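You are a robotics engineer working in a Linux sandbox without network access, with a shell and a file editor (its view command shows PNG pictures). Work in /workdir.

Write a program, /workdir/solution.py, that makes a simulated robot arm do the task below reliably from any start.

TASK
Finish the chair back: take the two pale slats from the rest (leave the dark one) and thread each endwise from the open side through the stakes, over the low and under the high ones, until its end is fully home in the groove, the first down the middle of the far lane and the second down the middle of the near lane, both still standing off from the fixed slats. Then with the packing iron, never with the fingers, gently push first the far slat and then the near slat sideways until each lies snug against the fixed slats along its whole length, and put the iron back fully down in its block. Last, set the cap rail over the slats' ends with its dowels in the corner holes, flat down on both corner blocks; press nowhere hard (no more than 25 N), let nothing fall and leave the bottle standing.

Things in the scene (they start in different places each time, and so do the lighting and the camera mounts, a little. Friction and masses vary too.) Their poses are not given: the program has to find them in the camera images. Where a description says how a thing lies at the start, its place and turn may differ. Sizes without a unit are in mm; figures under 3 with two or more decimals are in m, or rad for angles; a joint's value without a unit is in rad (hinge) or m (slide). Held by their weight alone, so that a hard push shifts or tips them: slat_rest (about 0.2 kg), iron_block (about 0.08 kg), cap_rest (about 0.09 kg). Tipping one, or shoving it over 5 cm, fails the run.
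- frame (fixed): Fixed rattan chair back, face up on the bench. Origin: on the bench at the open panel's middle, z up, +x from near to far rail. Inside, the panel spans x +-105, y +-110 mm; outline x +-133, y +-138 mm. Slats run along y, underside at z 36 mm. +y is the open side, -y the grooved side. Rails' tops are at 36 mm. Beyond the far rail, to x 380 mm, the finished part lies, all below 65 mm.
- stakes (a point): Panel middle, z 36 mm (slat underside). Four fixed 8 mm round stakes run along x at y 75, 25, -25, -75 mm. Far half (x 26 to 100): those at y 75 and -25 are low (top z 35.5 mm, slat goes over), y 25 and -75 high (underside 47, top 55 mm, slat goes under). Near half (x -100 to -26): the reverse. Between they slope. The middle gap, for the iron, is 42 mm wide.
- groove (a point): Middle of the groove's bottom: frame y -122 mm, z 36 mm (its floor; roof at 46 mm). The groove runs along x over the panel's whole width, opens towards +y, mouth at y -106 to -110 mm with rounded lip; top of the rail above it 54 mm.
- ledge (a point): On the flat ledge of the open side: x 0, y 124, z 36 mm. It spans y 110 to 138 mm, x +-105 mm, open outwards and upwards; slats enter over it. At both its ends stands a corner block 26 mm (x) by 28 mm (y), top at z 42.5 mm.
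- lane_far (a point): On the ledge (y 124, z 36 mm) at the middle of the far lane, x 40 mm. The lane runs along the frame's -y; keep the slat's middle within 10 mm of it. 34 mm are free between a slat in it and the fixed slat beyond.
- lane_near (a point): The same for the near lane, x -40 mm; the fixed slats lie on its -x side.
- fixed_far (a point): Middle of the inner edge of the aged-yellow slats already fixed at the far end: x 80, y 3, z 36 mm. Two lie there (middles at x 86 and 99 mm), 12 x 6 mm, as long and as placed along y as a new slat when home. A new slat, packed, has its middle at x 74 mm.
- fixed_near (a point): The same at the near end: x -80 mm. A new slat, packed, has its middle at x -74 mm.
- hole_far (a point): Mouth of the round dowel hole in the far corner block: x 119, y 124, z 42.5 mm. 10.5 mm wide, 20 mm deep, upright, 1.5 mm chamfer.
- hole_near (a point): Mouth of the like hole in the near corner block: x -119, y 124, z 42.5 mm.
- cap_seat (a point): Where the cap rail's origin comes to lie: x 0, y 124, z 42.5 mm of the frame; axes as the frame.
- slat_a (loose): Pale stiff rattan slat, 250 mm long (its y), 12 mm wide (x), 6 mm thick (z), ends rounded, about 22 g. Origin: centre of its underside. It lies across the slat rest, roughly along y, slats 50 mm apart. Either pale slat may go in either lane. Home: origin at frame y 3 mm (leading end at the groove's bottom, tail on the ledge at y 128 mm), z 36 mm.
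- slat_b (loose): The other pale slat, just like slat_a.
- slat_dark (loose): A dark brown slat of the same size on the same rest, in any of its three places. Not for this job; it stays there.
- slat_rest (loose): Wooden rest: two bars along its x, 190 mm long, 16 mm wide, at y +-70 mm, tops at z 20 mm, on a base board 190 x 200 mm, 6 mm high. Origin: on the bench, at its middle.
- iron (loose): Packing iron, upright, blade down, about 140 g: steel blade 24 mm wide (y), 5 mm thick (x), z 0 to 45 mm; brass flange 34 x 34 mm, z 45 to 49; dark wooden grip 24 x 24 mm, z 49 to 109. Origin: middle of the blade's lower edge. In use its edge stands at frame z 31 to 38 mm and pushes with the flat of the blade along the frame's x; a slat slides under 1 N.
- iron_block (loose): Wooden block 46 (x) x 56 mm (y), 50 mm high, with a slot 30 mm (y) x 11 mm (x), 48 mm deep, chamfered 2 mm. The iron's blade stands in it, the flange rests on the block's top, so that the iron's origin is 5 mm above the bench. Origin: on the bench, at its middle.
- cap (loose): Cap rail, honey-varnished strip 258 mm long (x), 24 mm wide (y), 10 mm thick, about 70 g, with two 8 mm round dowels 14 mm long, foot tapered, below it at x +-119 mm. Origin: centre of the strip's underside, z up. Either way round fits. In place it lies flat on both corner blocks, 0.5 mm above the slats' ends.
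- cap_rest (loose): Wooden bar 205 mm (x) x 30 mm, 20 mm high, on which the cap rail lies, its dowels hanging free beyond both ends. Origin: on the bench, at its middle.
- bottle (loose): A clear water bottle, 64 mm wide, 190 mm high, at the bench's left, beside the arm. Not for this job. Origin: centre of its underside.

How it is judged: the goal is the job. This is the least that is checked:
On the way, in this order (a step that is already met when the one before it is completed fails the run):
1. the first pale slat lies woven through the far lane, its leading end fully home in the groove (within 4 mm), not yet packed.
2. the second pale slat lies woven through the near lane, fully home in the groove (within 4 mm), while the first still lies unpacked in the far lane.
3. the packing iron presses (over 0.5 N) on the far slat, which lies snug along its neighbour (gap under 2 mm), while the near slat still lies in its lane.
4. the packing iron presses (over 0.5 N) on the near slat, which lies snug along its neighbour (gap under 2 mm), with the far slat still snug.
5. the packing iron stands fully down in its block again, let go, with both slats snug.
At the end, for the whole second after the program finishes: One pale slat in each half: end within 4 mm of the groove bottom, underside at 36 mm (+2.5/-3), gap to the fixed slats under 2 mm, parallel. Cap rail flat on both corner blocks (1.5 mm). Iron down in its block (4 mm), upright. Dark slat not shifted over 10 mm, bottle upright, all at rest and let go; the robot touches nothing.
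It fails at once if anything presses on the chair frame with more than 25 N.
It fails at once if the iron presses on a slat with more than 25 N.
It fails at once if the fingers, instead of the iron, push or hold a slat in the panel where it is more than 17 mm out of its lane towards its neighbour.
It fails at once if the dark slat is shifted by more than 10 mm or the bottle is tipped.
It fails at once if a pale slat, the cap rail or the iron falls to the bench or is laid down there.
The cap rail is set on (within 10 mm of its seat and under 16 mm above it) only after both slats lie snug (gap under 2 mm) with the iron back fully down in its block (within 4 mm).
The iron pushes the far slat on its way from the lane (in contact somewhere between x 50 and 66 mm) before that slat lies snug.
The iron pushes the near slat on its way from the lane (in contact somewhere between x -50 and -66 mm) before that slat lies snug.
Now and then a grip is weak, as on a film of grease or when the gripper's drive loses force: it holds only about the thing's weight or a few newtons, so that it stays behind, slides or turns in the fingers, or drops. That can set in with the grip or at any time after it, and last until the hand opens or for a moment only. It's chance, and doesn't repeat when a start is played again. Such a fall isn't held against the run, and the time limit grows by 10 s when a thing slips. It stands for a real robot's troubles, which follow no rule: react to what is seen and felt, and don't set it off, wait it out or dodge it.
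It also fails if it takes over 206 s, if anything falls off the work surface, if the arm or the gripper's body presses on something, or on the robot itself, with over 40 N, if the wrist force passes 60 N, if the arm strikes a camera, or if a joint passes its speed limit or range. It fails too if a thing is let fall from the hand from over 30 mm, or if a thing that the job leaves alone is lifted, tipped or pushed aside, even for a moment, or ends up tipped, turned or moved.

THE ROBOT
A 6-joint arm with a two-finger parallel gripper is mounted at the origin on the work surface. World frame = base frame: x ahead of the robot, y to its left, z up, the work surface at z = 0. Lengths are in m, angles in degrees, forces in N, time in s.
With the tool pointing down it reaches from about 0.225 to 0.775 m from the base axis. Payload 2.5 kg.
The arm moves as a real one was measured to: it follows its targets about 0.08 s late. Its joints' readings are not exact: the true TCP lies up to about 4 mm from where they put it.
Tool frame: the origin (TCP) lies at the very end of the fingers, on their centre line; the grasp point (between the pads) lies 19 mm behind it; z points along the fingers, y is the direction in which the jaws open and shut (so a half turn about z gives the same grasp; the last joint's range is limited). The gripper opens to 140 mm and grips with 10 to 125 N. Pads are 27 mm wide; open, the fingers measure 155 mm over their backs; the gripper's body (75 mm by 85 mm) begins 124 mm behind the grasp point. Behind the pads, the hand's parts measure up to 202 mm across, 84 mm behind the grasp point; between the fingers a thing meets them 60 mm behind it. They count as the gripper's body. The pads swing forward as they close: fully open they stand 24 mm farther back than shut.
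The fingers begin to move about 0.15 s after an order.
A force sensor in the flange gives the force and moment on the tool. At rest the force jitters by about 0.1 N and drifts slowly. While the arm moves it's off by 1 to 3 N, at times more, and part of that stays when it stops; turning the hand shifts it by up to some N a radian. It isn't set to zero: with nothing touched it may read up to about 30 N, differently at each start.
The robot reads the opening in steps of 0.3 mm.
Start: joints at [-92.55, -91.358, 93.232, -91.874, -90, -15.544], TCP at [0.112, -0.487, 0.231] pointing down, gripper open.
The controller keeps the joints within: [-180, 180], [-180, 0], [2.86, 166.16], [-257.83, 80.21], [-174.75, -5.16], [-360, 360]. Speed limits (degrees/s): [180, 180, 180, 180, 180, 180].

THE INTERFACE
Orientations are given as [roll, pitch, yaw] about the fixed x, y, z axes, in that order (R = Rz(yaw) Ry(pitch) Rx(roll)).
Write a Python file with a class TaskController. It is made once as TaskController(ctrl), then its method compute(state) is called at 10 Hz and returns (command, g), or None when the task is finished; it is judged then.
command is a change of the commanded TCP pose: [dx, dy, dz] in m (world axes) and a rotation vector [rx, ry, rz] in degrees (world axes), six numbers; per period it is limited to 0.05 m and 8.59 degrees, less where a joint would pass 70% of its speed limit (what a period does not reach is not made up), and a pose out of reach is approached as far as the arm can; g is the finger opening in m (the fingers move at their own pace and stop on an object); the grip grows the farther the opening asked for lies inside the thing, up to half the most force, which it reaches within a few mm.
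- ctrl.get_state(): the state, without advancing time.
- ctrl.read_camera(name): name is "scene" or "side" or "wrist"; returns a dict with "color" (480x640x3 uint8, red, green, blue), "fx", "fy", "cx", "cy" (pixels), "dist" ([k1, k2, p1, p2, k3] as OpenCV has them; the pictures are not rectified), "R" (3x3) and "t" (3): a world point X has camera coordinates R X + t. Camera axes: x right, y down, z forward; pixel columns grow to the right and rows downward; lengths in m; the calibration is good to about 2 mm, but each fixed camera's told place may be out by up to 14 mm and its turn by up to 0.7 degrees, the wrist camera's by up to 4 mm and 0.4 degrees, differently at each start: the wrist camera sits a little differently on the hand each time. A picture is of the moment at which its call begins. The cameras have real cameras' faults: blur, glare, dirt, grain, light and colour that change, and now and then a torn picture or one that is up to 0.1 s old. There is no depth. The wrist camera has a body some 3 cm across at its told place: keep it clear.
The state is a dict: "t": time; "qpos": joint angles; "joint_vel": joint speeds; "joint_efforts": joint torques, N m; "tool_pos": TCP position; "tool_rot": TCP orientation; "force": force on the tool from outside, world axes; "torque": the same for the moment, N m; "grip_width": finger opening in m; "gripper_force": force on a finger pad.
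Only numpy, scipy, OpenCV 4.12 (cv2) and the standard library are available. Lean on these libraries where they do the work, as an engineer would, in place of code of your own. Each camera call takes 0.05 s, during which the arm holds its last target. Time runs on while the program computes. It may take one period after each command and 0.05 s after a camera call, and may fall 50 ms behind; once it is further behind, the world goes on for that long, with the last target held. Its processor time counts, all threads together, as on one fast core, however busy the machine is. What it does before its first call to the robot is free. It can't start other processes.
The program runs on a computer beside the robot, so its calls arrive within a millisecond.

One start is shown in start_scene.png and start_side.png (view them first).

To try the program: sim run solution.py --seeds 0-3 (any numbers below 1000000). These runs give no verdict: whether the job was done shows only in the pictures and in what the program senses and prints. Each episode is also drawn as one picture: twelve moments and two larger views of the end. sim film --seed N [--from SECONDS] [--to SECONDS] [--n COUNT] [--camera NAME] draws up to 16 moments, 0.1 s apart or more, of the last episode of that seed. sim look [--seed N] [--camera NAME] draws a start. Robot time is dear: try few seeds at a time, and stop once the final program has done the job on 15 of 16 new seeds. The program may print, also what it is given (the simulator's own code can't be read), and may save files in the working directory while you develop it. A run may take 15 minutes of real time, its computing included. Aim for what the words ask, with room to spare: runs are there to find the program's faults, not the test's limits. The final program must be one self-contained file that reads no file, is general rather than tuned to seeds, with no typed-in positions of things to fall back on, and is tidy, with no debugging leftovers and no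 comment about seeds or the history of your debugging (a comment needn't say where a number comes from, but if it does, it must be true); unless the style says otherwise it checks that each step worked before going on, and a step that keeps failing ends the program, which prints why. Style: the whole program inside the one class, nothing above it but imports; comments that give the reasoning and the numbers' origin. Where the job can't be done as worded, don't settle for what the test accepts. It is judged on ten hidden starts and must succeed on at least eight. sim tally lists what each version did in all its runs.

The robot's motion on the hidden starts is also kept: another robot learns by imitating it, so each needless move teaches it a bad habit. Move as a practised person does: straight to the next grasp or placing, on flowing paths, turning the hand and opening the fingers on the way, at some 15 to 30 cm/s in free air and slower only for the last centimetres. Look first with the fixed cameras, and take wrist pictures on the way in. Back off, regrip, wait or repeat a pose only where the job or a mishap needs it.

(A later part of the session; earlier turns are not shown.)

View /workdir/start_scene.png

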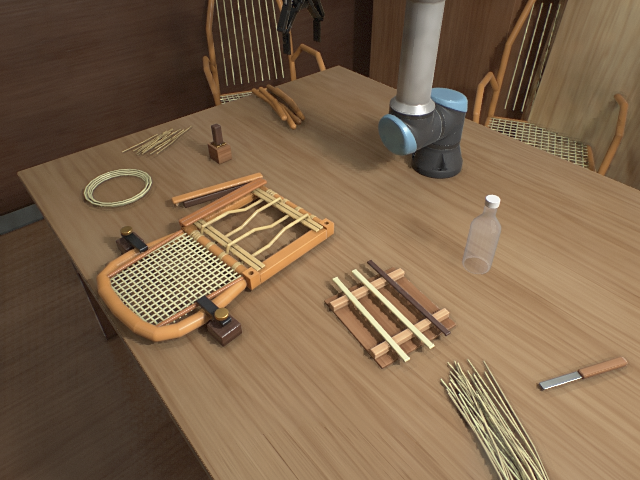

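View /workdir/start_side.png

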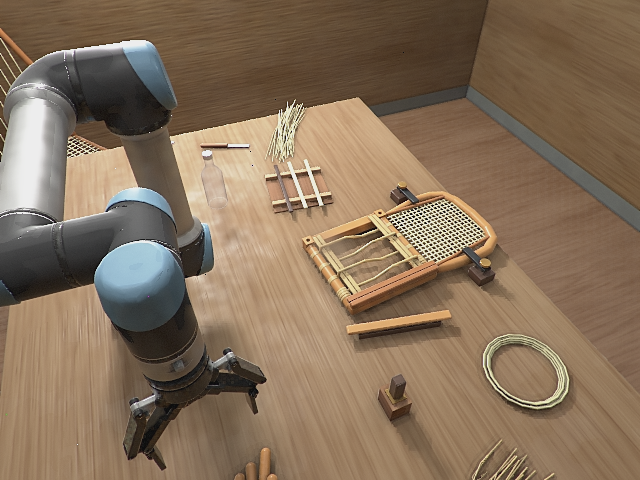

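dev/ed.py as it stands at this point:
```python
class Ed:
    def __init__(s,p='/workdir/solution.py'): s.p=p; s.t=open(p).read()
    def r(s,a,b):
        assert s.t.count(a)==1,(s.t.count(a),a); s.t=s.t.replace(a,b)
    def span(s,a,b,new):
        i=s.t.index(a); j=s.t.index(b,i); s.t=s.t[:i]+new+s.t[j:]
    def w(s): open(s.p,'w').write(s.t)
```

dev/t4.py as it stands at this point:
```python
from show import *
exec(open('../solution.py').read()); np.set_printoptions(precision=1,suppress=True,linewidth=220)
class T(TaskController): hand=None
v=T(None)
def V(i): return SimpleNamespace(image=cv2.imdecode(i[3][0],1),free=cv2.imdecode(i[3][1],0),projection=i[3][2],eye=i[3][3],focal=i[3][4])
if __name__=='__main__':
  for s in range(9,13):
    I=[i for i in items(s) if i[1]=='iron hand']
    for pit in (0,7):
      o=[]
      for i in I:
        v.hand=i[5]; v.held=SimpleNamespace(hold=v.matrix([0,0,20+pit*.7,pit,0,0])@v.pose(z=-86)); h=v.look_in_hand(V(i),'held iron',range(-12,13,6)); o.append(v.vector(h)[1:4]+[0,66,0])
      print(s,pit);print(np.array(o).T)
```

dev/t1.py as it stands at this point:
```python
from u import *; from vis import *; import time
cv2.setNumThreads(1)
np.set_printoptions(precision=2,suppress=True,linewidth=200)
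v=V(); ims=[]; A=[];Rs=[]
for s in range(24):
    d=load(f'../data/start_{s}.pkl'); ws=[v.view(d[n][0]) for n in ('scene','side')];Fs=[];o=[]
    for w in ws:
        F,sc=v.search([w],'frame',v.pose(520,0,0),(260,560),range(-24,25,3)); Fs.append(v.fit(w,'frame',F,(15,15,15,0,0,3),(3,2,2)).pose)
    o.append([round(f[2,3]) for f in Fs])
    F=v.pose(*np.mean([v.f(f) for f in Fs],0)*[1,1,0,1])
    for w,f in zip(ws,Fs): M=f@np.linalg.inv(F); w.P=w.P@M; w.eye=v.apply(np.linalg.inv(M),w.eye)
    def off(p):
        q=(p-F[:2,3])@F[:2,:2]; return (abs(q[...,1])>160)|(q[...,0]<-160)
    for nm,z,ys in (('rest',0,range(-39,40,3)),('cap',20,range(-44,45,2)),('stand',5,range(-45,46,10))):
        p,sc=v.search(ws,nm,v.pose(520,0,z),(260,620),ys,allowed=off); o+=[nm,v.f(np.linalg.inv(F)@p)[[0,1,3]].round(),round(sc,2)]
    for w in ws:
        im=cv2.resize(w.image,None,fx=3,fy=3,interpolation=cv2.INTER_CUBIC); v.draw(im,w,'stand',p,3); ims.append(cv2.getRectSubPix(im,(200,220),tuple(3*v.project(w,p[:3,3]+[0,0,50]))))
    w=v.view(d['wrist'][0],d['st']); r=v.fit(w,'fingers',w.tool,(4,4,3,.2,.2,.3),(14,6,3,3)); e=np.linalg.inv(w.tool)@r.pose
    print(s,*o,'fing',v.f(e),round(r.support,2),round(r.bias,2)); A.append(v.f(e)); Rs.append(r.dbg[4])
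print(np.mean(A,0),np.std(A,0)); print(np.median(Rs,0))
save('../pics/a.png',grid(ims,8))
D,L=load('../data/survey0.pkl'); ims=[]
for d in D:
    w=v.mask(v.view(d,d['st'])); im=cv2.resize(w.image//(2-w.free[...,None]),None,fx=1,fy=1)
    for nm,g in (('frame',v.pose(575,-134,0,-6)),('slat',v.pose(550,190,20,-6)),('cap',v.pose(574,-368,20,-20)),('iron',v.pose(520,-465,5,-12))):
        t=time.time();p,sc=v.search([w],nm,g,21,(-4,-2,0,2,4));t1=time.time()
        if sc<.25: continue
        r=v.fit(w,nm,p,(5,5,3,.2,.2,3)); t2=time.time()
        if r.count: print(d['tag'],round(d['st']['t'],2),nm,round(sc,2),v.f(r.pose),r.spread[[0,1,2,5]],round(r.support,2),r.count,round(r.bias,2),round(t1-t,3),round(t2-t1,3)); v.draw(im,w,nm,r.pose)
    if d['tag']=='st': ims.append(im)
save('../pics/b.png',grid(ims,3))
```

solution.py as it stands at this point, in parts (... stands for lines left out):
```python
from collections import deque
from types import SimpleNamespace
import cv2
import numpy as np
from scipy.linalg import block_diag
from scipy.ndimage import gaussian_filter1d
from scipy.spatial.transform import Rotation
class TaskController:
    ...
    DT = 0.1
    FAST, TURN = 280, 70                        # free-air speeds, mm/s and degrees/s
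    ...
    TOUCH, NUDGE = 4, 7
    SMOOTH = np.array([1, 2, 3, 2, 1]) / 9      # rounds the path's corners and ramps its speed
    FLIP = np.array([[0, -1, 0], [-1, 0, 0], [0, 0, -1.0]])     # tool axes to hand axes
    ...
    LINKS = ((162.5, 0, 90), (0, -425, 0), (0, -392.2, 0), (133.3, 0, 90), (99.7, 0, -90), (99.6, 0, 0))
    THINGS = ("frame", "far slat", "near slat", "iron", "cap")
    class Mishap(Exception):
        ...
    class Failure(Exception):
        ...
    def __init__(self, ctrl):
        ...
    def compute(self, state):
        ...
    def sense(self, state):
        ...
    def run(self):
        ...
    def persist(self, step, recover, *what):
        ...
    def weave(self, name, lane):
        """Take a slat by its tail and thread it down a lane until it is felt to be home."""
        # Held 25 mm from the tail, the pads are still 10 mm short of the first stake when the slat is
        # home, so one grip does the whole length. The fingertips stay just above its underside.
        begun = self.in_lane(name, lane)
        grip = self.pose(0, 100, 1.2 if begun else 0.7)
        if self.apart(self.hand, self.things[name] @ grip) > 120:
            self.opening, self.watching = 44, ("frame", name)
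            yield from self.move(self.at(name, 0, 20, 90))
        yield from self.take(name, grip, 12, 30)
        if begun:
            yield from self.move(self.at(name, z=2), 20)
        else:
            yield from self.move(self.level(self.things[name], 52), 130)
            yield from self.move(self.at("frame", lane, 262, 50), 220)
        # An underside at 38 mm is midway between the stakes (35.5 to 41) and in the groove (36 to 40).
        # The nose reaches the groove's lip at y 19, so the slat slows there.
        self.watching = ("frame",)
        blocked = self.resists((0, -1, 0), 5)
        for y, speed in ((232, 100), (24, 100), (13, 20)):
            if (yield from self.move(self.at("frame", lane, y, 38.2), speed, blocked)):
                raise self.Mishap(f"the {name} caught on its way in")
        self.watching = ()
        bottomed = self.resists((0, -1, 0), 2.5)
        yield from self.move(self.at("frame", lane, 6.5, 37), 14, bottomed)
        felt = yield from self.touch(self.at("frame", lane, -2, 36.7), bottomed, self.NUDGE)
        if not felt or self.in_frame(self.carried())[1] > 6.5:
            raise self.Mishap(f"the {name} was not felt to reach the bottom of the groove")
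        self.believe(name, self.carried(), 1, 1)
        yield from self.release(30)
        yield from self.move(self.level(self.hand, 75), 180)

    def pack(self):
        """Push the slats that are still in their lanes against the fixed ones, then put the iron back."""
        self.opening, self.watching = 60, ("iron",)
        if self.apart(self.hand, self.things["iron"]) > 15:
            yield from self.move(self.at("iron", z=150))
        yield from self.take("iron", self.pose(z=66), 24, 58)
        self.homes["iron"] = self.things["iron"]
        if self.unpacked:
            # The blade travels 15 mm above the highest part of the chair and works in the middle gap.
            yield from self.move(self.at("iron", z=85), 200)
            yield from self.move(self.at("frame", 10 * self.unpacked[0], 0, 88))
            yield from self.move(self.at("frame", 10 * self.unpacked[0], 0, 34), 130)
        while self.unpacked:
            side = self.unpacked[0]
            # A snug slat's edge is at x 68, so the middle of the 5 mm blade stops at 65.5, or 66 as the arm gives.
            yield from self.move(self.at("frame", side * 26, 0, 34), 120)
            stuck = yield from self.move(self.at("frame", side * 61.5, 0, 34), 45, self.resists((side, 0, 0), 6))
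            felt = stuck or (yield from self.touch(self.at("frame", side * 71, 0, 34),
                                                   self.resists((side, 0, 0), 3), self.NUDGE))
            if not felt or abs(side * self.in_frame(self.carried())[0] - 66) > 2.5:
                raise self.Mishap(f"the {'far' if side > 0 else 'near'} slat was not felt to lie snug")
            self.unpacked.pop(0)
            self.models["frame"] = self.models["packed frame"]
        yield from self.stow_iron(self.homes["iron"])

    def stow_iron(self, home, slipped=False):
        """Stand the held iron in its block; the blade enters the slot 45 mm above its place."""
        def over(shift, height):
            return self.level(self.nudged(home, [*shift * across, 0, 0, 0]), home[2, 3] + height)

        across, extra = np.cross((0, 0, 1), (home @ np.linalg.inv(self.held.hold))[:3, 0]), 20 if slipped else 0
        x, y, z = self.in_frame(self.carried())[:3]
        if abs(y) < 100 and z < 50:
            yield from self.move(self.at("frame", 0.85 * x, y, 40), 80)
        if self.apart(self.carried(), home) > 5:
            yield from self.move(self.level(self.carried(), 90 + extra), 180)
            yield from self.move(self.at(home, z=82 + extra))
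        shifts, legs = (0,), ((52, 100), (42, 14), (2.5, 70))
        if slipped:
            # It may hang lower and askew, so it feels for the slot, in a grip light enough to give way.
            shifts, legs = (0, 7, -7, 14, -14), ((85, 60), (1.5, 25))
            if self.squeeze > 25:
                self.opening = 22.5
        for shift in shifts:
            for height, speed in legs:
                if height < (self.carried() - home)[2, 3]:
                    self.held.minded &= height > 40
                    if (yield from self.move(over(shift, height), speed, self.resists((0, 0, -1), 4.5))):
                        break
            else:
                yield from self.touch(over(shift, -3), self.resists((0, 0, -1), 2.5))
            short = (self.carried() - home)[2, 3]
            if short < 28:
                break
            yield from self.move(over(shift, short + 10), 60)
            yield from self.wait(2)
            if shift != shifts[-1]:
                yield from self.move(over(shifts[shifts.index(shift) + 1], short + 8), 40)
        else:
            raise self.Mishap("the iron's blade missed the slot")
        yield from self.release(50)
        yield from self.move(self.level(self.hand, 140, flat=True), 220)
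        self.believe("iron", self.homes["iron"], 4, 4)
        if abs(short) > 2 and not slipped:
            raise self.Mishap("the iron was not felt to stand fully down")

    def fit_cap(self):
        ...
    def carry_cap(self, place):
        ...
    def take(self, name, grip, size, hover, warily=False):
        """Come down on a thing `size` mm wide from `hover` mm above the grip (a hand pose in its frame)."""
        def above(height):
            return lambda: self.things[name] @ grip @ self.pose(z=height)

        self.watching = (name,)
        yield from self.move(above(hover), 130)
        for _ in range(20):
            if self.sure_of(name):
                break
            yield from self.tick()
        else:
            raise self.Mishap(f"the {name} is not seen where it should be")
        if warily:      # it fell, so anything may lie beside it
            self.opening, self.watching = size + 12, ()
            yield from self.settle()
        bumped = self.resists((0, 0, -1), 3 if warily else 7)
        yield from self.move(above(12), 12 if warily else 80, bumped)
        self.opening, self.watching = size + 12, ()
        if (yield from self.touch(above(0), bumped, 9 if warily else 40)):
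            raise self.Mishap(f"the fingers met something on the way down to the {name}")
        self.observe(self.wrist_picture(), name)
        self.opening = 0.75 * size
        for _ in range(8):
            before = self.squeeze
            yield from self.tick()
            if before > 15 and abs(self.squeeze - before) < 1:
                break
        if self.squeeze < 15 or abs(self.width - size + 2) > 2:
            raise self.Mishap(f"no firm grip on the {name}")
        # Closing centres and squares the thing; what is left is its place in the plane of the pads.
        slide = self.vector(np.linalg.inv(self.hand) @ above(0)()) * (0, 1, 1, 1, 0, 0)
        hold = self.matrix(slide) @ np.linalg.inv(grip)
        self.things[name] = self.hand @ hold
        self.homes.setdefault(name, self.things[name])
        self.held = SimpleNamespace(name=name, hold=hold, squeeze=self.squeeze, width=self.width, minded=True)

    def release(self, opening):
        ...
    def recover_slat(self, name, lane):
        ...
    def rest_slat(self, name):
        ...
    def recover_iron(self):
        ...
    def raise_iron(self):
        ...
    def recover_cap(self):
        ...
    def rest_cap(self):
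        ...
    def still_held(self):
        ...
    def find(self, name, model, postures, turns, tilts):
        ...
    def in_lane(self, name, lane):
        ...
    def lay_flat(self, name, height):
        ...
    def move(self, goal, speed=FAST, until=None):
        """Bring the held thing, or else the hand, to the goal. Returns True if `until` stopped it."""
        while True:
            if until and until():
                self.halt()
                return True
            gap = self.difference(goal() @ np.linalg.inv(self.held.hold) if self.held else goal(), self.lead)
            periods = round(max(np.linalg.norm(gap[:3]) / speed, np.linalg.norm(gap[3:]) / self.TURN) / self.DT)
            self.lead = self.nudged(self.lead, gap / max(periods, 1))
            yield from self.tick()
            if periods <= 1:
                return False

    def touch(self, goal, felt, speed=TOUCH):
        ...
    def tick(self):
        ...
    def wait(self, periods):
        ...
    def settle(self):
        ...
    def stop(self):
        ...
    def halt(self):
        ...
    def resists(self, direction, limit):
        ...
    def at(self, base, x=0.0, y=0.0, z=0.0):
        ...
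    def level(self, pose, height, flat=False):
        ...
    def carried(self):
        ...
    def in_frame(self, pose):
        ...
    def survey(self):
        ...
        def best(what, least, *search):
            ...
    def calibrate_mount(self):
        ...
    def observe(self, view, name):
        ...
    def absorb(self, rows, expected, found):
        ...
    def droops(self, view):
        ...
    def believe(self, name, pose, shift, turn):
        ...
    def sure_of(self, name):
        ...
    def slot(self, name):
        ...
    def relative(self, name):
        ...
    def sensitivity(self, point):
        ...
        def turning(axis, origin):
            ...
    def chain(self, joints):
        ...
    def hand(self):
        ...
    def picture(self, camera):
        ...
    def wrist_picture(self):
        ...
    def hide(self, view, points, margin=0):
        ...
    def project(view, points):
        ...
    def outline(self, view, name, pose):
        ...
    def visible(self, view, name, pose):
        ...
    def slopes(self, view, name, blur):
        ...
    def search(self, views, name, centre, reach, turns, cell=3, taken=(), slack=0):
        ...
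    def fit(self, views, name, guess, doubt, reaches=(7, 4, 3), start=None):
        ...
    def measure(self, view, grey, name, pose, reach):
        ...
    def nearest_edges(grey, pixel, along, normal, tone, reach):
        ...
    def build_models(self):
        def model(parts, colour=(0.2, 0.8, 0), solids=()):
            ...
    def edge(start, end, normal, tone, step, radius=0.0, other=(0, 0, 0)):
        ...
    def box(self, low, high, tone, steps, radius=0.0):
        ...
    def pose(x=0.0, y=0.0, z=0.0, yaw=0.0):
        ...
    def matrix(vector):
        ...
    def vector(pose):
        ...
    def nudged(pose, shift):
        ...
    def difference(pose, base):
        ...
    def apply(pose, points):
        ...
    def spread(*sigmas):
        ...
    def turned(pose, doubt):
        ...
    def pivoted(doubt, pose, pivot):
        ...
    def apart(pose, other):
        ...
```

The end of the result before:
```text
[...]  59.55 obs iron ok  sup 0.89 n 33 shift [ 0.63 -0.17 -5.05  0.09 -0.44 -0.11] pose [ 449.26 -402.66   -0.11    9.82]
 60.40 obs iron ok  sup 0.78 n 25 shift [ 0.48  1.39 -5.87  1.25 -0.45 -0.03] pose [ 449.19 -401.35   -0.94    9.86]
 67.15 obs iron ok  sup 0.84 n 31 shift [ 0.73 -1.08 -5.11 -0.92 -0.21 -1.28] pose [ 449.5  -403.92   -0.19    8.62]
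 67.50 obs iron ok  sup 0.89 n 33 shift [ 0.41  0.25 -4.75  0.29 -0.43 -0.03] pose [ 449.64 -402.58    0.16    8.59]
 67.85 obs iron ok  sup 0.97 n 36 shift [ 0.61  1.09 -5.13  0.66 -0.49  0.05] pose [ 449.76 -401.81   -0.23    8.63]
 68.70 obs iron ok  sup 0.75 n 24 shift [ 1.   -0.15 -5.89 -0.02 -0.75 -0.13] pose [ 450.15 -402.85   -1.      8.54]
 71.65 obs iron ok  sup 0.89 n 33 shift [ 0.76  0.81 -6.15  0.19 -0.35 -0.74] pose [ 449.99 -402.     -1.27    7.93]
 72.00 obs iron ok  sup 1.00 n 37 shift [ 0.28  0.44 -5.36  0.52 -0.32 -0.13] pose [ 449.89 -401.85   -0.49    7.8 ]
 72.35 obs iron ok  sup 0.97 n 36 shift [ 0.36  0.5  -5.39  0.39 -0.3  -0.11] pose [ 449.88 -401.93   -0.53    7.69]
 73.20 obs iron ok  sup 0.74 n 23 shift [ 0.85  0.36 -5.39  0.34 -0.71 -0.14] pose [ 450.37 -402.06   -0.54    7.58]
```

```bash
cd /workdir/dev; python3 - <<'E'
from ed import *
e=Ed()
e.r('''            if until and until():
                self.halt()
                return True
            gap =''','''            gap =''')
e.r('''            yield from self.tick()
            if periods <= 1:''','''            yield from self.tick()
            if until and until():
                self.halt()
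                return True
            if periods <= 1:''')
e.span("            # It may hang lower and askew","        for shift in shifts",'''            # It may hang askew and up to 25 mm lower, so it creeps farther and feels for the slot.
            shifts, legs = (0, 7, -7, 14, -14), ((71, 60), (41, 11), (27, 35), (1.5, 11))
''')
e.r("- 66) > 2.5","- 66) > 3")
e.r('''        yield from self.move(self.at("frame", lane, 6.5, 37), 14, bottomed)
        felt = yield from self.touch(self.at("frame", lane, -2, 36.7), bottomed, self.NUDGE)
''','''        felt = ((yield from self.move(self.at("frame", lane, 6.5, 37), 14, bottomed))
                or (yield from self.touch(self.at("frame", lane, -2, 36.7), bottomed, self.NUDGE)))
''')
e.r('''        yield from self.move(above(12), 12 if warily else 80, bumped)
        self.opening, self.watching = size + 12, ()
        if (yield from self.touch(''','''        early = yield from self.move(above(12), 11 if warily else 80, bumped)
        self.opening, self.watching = size + 12, ()
        if early or (yield from self.touch(''')
e.w()
E
python3 - <<'E'
import re
for s in range(24,33):
    g=[(float(m.group(1)),float(m.group(2))) for m in re.finditer(r' w (\S+) g (\S+)',open(f'../data/r{s}.txt').read())];runs=[];c=[]
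    for w,x in g:
        if x>15:c.append(x)
        elif c: runs.append(round(min(c[1:])/c[1],3));c=[]
    print(runs,end=' ')
E
cat > t7.py <<'E'
from t4 import *; import glob,time
def model(parts,colour,solids=()): return SimpleNamespace(edges=np.vstack(parts), colour=np.float32([colour]), solids=solids)
G=((-12,-12,-1),(12,12,59));Fl=((-17,-17,-5),(17,17,-1));B=((-2.5,-12,-50),(2.5,12,-5))
D=[load(f) for f in sorted(glob.glob('../data/fall*'))]
ims=[]
for col in ((.3,1.2,-.7),(.4,1.2,-1.3),):
  v.models['fi']=model([v.box(*G,-1,(8,8,8),3),v.box(*Fl,1,(8,8,8))],col,[G,Fl])
  v.models['bl']=model([v.box(*B,1,(5,6,6))],(-.6,0,1.6),[G,Fl])
  for views,last,th in D:
    t=time.time();last=v.pose(*last[:2,3],0,v.vector(last)[5]);M=[]
    for z,lean in ((17,90),(25,70),(40,90),(60,90),(38,50),(45,30),(52,0)):
        pose,s0=v.search(views,'fi',last@v.matrix([0,0,z,lean,0,0]),130,range(0,360,12),3)
        pose=v.fit(views,'fi',pose,v.turned(pose,v.spread(10,10,10,10,10,8)),(7,5,4,3)).pose
        M.append(v.search(views,'fi',pose,0,[0],.7))
    M.sort(key=lambda m:-m[1]); p=M[0][0]; bl=[v.search(views,'bl',p@v.pose(yaw=r),2,[0],1)[1] for r in (0,90)]
    print(*[(m[0][:3,3].round(),round(m[1],2)) for m in M[:4]],p[2,:3],np.round(bl,2)*100,round(time.time()-t,1))
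    w=views[0];im=cv2.resize(w.image,None,fx=2,fy=2)
    for n,q in (('fi',p),('bl',p@v.pose(yaw=90*np.argmax(bl)))):
      _,px,al,_,_=v.outline(w,n,q)
      for a,d in zip(px,al): cv2.line(im,tuple(np.int32((a-d*.5)*32)),tuple(np.int32((a+d*.5)*32)),(0,255,0),1,cv2.LINE_AA,4)
    ims.append(cv2.getRectSubPix(im,(300,300),tuple(2*v.project(w,p[:3,3]))))
save('../pics/a.png',grid(ims,6))
E
echo; python3 t7.py
```

View /workdir/pics/a.png

```text
[0.996, 0.996, 0.995, 0.995] [0.996, 0.996, 0.993, 0.993] [0.993, 0.993, 0.993, 0.995] [0.996, 0.996, 0.993, 0.991] [0.996, 0.996, 0.992, 0.995] [0.996, 0.996, 0.993, 0.993] [0.996, 0.996, 0.993, 0.993] [0.996, 1.0, 0.995, 0.993] [0.996, 0.996, 0.994, 0.995] 
(array([ 560., -246.,   35.]), 0.33) (array([ 560., -242.,   21.]), 0.33) (array([ 561., -252.,   25.]), 0.28) (array([ 548., -192.,   49.]), 0.27) [-0.1  1.   0.1] [19. 64.] 0.8
(array([ 438., -476.,   58.]), 0.58) (array([ 436., -466.,   53.]), 0.3) (array([ 437., -467.,   61.]), 0.29) (array([ 437., -476.,   56.]), 0.29) [-0.  0.  1.] [ 8. 14.] 0.8
Traceback (most recent call last):
  File "/workdir/dev/t7.py", line 14, in <module>
    M.append(v.search(views,'fi',pose,0,[0],.7))
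             ~~~~~~~~^^^^^^^^^^^^^^^^^^^^^^^^^^
  File "<string>", line 771, in search
TypeError: unsupported operand type(s) for *: 'float' and 'NoneType'
```

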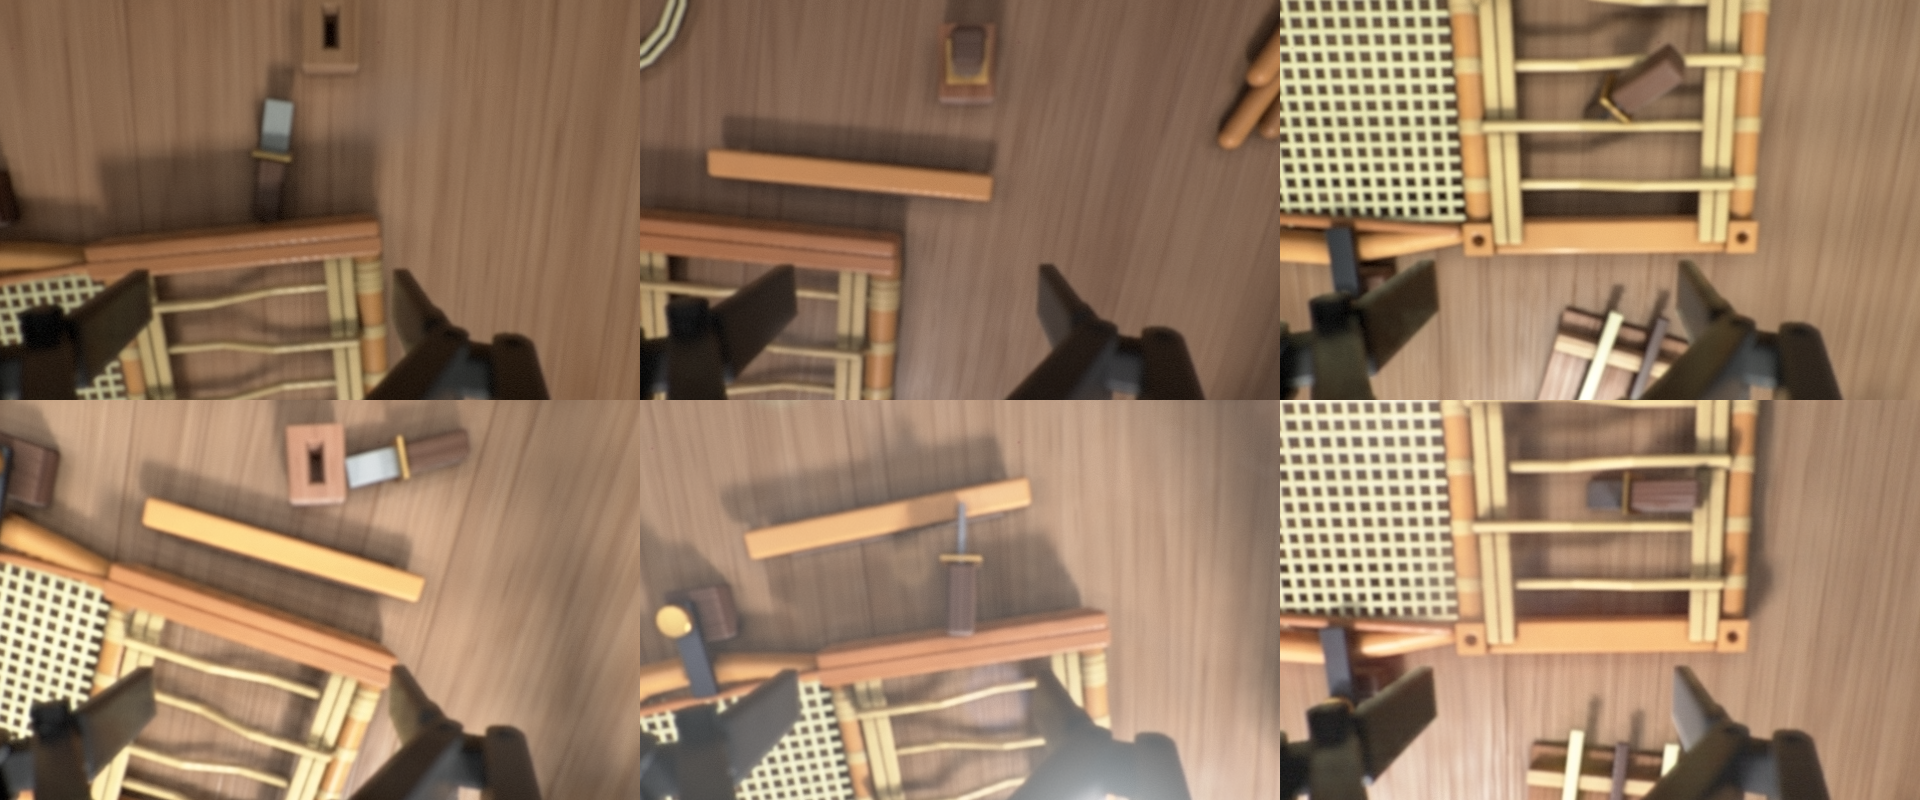

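```bash
cd /workdir/dev; python3 - <<'E'
from ed import *
e=Ed()
e.r("rim = int(np.linalg.norm(self.models[name].edges[:, :3], axis=1).max() / cell) + 4","rim = int((np.linalg.norm(self.models[name].edges[:, :3], axis=1).max() + 5) / cell) + 2")
e.r("0.92 * held.squeeze","0.95 * held.squeeze"); e.r("within 2 % and","within 1 % and")
e.w()
E
python3 t7.py
```

View /workdir/pics/a.png

```text
(array([ 560., -246.,   35.]), 0.33) (array([ 560., -242.,   21.]), 0.33) (array([ 561., -252.,   25.]), 0.28) (array([ 548., -192.,   49.]), 0.27) [-0.1  1.   0.1] [19. 64.] 0.8
(array([ 438., -476.,   58.]), 0.58) (array([ 436., -466.,   53.]), 0.3) (array([ 437., -467.,   61.]), 0.29) (array([ 437., -476.,   56.]), 0.29) [-0.  0.  1.] [ 8. 14.] 0.8
(array([658.,  22.,  43.]), 0.48) (array([658.,  22.,  42.]), 0.46) (array([658.,  23.,  42.]), 0.46) (array([656.,  22.,  39.]), 0.45) [ 0.4  0.9 -0.2] [-2. -1.] 0.8
(array([ 464., -423.,   25.]), 0.39) (array([ 466., -424.,   28.]), 0.38) (array([ 468., -420.,   22.]), 0.37) (array([ 459., -427.,   32.]), 0.25) [0.  1.  0.3] [20. 65.] 0.9
(array([ 548., -240.,   58.]), 0.3) (array([ 548., -229.,   70.]), 0.25) (array([ 553., -181.,   39.]), 0.22) (array([ 550., -312.,   18.]), 0.21) [-0.1  1.   0.1] [52.  8.] 1.0
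(array([680.,  57.,  34.]), 0.41) (array([678.,  57.,  34.]), 0.41) (array([680.,  57.,  34.]), 0.41) (array([677.,  54.,  39.]), 0.4) [0.5 0.9 0. ] [2. 1.] 0.9
(array([ 561., -246.,   31.]), 0.39) (array([ 561., -252.,   19.]), 0.36) (array([ 559., -242.,   21.]), 0.33) (array([ 558., -246.,   51.]), 0.27) [-0.1  1.   0.2] [21. 70.] 1.0
(array([ 438., -476.,   58.]), 0.6) (array([ 437., -466.,   57.]), 0.29) (array([ 437., -466.,   62.]), 0.29) (array([ 436., -463.,   54.]), 0.28) [-0.  0.  1.] [ 8. 13.] 0.9
(array([658.,  22.,  42.]), 0.44) (array([658.,  22.,  43.]), 0.44) (array([658.,  23.,  42.]), 0.42) (array([656.,  22.,  38.]), 0.41) [ 0.4  0.9 -0.2] [-2. -0.] 0.9
(array([ 466., -422.,   32.]), 0.41) (array([ 465., -423.,   29.]), 0.41) (array([ 465., -423.,   30.]), 0.41) (array([ 468., -420.,   23.]), 0.4) [0.1 1.  0.2] [26. 73.] 0.9
(array([ 547., -239.,   57.]), 0.37) (array([ 549., -234.,   50.]), 0.33) (array([ 548., -229.,   71.]), 0.28) (array([ 548., -230.,   67.]), 0.25) [-0.   1.   0.2] [56. 11.] 0.9
(array([570., -53.,  40.]), 0.4) (array([680.,  57.,  34.]), 0.37) (array([680.,  57.,  34.]), 0.37) (array([641., -49.,  27.]), 0.35) [-0.1  0.8  0.6] [19. 10.] 0.8
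```

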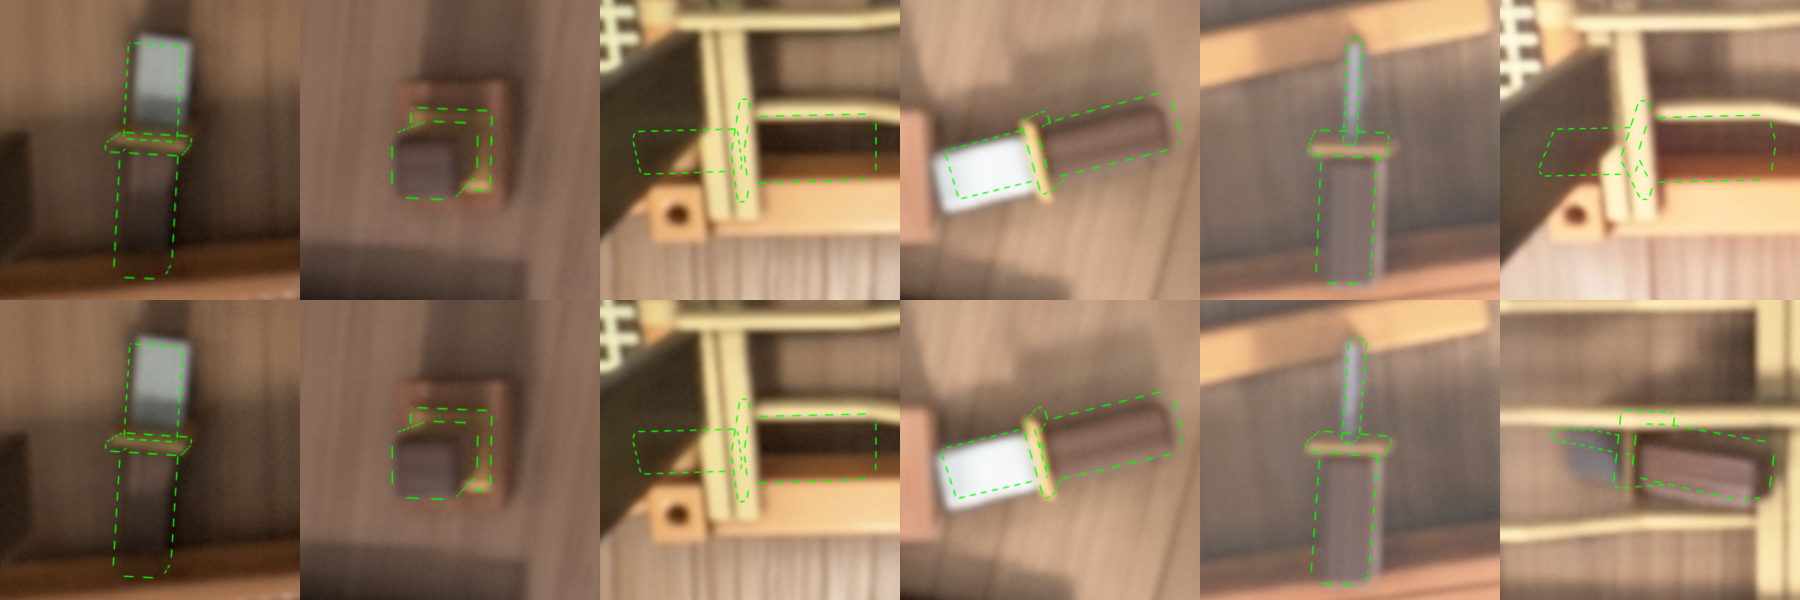

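```bash
cd /workdir/dev; cat > t7.py <<'E'
from t4 import *; import glob,time
def model(parts,colour,solids=()): return SimpleNamespace(edges=np.vstack(parts), colour=np.float32([colour]), solids=solids)
G=((-12,-12,-1),(12,12,59));Fl=((-17,-17,-5),(17,17,-1))
D=[load(f) for f in sorted(glob.glob('../data/fall*'))]
for s in (15,16):
    I=[i for i in items(s) if 'iron find' in i[1]][:2]; D.append(([V(i) for i in I],I[0][4],None))
ims=[]
for col in ((.8,.4,-1.2),(.5,.7,-1),(1,.2,-.9)):
  for k,(a,b) in enumerate(((2.5,12),(12,2.5))):
    parts=[v.box(*G,-1,(8,8,8),4),v.box((-17,16,-5),(17,17,-1),1,(5,9,9)),v.box((-a,b-3,-50),(a,b,-5),-1,(5,9,6))]
    v.models[k]=model(parts,col,[G,Fl])
  for views,last,th in D:
    t=time.time();last=v.pose(*last[:2,3],0,v.vector(last)[5]);M=[]
    for k in (0,1):
      for z,lean in ((17,90),(25,70),(36,90),(55,90),(38,50),(45,30)):
        pose,s0=v.search(views,k,last@v.matrix([0,0,z,lean,0,0]),130,range(0,360,10),3)
        pose=v.fit(views,k,pose,v.turned(pose,v.spread(10,10,10,10,10,3)),(7,5,4,3)).pose
        M.append((*v.search(views,k,pose,0,[0],.7),k))
    M.sort(key=lambda m:-m[1]); p=M[0][0]
    print(*[(m[0][:3,3].round(),round(m[1],2)) for m in M[:3]],p[2,:3]*57,round(time.time()-t,1))
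    w=views[0];im=cv2.resize(w.image,None,fx=2,fy=2)
    _,px,al,_,_=v.outline(w,M[0][2],p)
    for a,d in zip(px,al): cv2.line(im,tuple(np.int32((a-d*.5)*32)),tuple(np.int32((a+d*.5)*32)),(0,255,0),1,cv2.LINE_AA,4)
    ims.append(cv2.getRectSubPix(im,(240,280),tuple(2*v.project(w,p[:3,3]))))
save('../pics/a.png',grid(ims,8))
E
python3 t7.py 2>&1 | grep -v -i gimbal
```

View /workdir/pics/a.png

```text
(array([ 559., -246.,   19.]), 0.55) (array([ 559., -246.,   21.]), 0.54) (array([ 559., -245.,   21.]), 0.53) [ 6.7 56.6  2.4] 1.8
(array([ 466., -393.,   18.]), 0.24) (array([ 475., -389.,   11.]), 0.24) (array([ 475., -387.,    6.]), 0.24) [-0.4 47.1 32.1] 1.8
(array([649., -42.,  47.]), 0.33) (array([652., -41.,  46.]), 0.31) (array([ 516., -107.,   40.]), 0.29) [ 0.9 56.6  6.3] 1.8
(array([ 468., -420.,   24.]), 0.6) (array([ 468., -420.,   24.]), 0.59) (array([ 468., -420.,   27.]), 0.59) [ 2.5 56.9 -1.7] 1.8
(array([ 548., -236.,   57.]), 0.52) (array([ 548., -238.,   55.]), 0.52) (array([ 548., -238.,   55.]), 0.51) [-2.5 54.  18. ] 1.8
(array([569., -47.,  29.]), 0.46) (array([569., -50.,  32.]), 0.45) (array([577., -49.,  28.]), 0.41) [ 0.5 50.1 27.2] 1.8
(array([ 566., -326.,   45.]), 0.42) (array([ 565., -326.,   45.]), 0.42) (array([ 564., -326.,   45.]), 0.42) [-4.9 39.4 40.9] 1.2
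(array([ 538., -219.,   50.]), 0.38) (array([ 538., -219.,   52.]), 0.38) (array([ 537., -207.,   43.]), 0.37) [-0.2 55.9 11. ] 1.2
(array([ 564., -247.,   19.]), 0.35) (array([ 564., -247.,   19.]), 0.35) (array([ 558., -242.,   22.]), 0.32) [ 9.6 56.2  1.8] 1.8
(array([ 475., -388.,   11.]), 0.27) (array([ 474., -387.,    7.]), 0.25) (array([ 458., -398.,   35.]), 0.23) [ 1.9 56.3  8.5] 1.8
(array([652., -41.,  46.]), 0.37) (array([604.,  18.,  39.]), 0.34) (array([ 517., -108.,   44.]), 0.33) [ 6.9 55.5 11. ] 1.8
(array([ 468., -418.,   24.]), 0.44) (array([ 470., -422.,   28.]), 0.44) (array([ 464., -422.,   25.]), 0.34) [ 1.1 56.9 -2.8] 1.8
(array([ 548., -237.,   54.]), 0.44) (array([ 549., -238.,   54.]), 0.43) (array([ 553., -239.,   57.]), 0.31) [-5.8 55.3 12.4] 1.8
(array([569., -50.,  29.]), 0.45) (array([569., -50.,  28.]), 0.45) (array([577., -51.,  31.]), 0.41) [-7.2 49.9 26.6] 1.8
(array([ 563., -326.,   44.]), 0.42) (array([ 575., -340.,   60.]), 0.4) (array([ 575., -340.,   62.]), 0.4) [-1.6 36.1 44.1] 1.2
(array([ 538., -219.,   52.]), 0.39) (array([ 537., -219.,   49.]), 0.38) (array([ 537., -207.,   43.]), 0.38) [ 1.8 55.9 11. ] 1.2
(array([ 563., -247.,   21.]), 0.35) (array([ 558., -243.,   22.]), 0.33) (array([ 561., -234.,   32.]), 0.33) [ 5.3 56.7  2.1] 1.9
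(array([ 478., -388.,   11.]), 0.26) (array([ 475., -387.,    5.]), 0.24) (array([ 478., -393.,   26.]), 0.24) [ 1.3 55.5 12.9] 1.8
(array([652., -41.,  46.]), 0.37) (array([604.,  19.,  38.]), 0.35) (array([661., -97.,  22.]), 0.31) [ 5.8 55.5 11.5] 1.9
(array([ 470., -423.,   25.]), 0.43) (array([ 470., -423.,   25.]), 0.43) (array([ 467., -425.,   28.]), 0.35) [-1.8 56.9 -3.4] 1.8
(array([ 549., -238.,   54.]), 0.4) (array([ 553., -239.,   56.]), 0.31) (array([ 547., -310.,   20.]), 0.27) [-7.2 55.5 10.7] 1.9
(array([569., -50.,  27.]), 0.43) (array([569., -51.,  28.]), 0.43) (array([666., -10.,  46.]), 0.37) [-7.5 50.1 26.1] 1.9
(array([ 564., -326.,   46.]), 0.39) (array([ 575., -340.,   62.]), 0.39) (array([ 428., -319.,   11.]), 0.37) [-1.2 34.8 45.1] 1.2
(array([ 537., -219.,   48.]), 0.38) (array([ 537., -219.,   47.]), 0.37) (array([ 537., -207.,   43.]), 0.37) [ 1.2 56.1  9.9] 1.2
```

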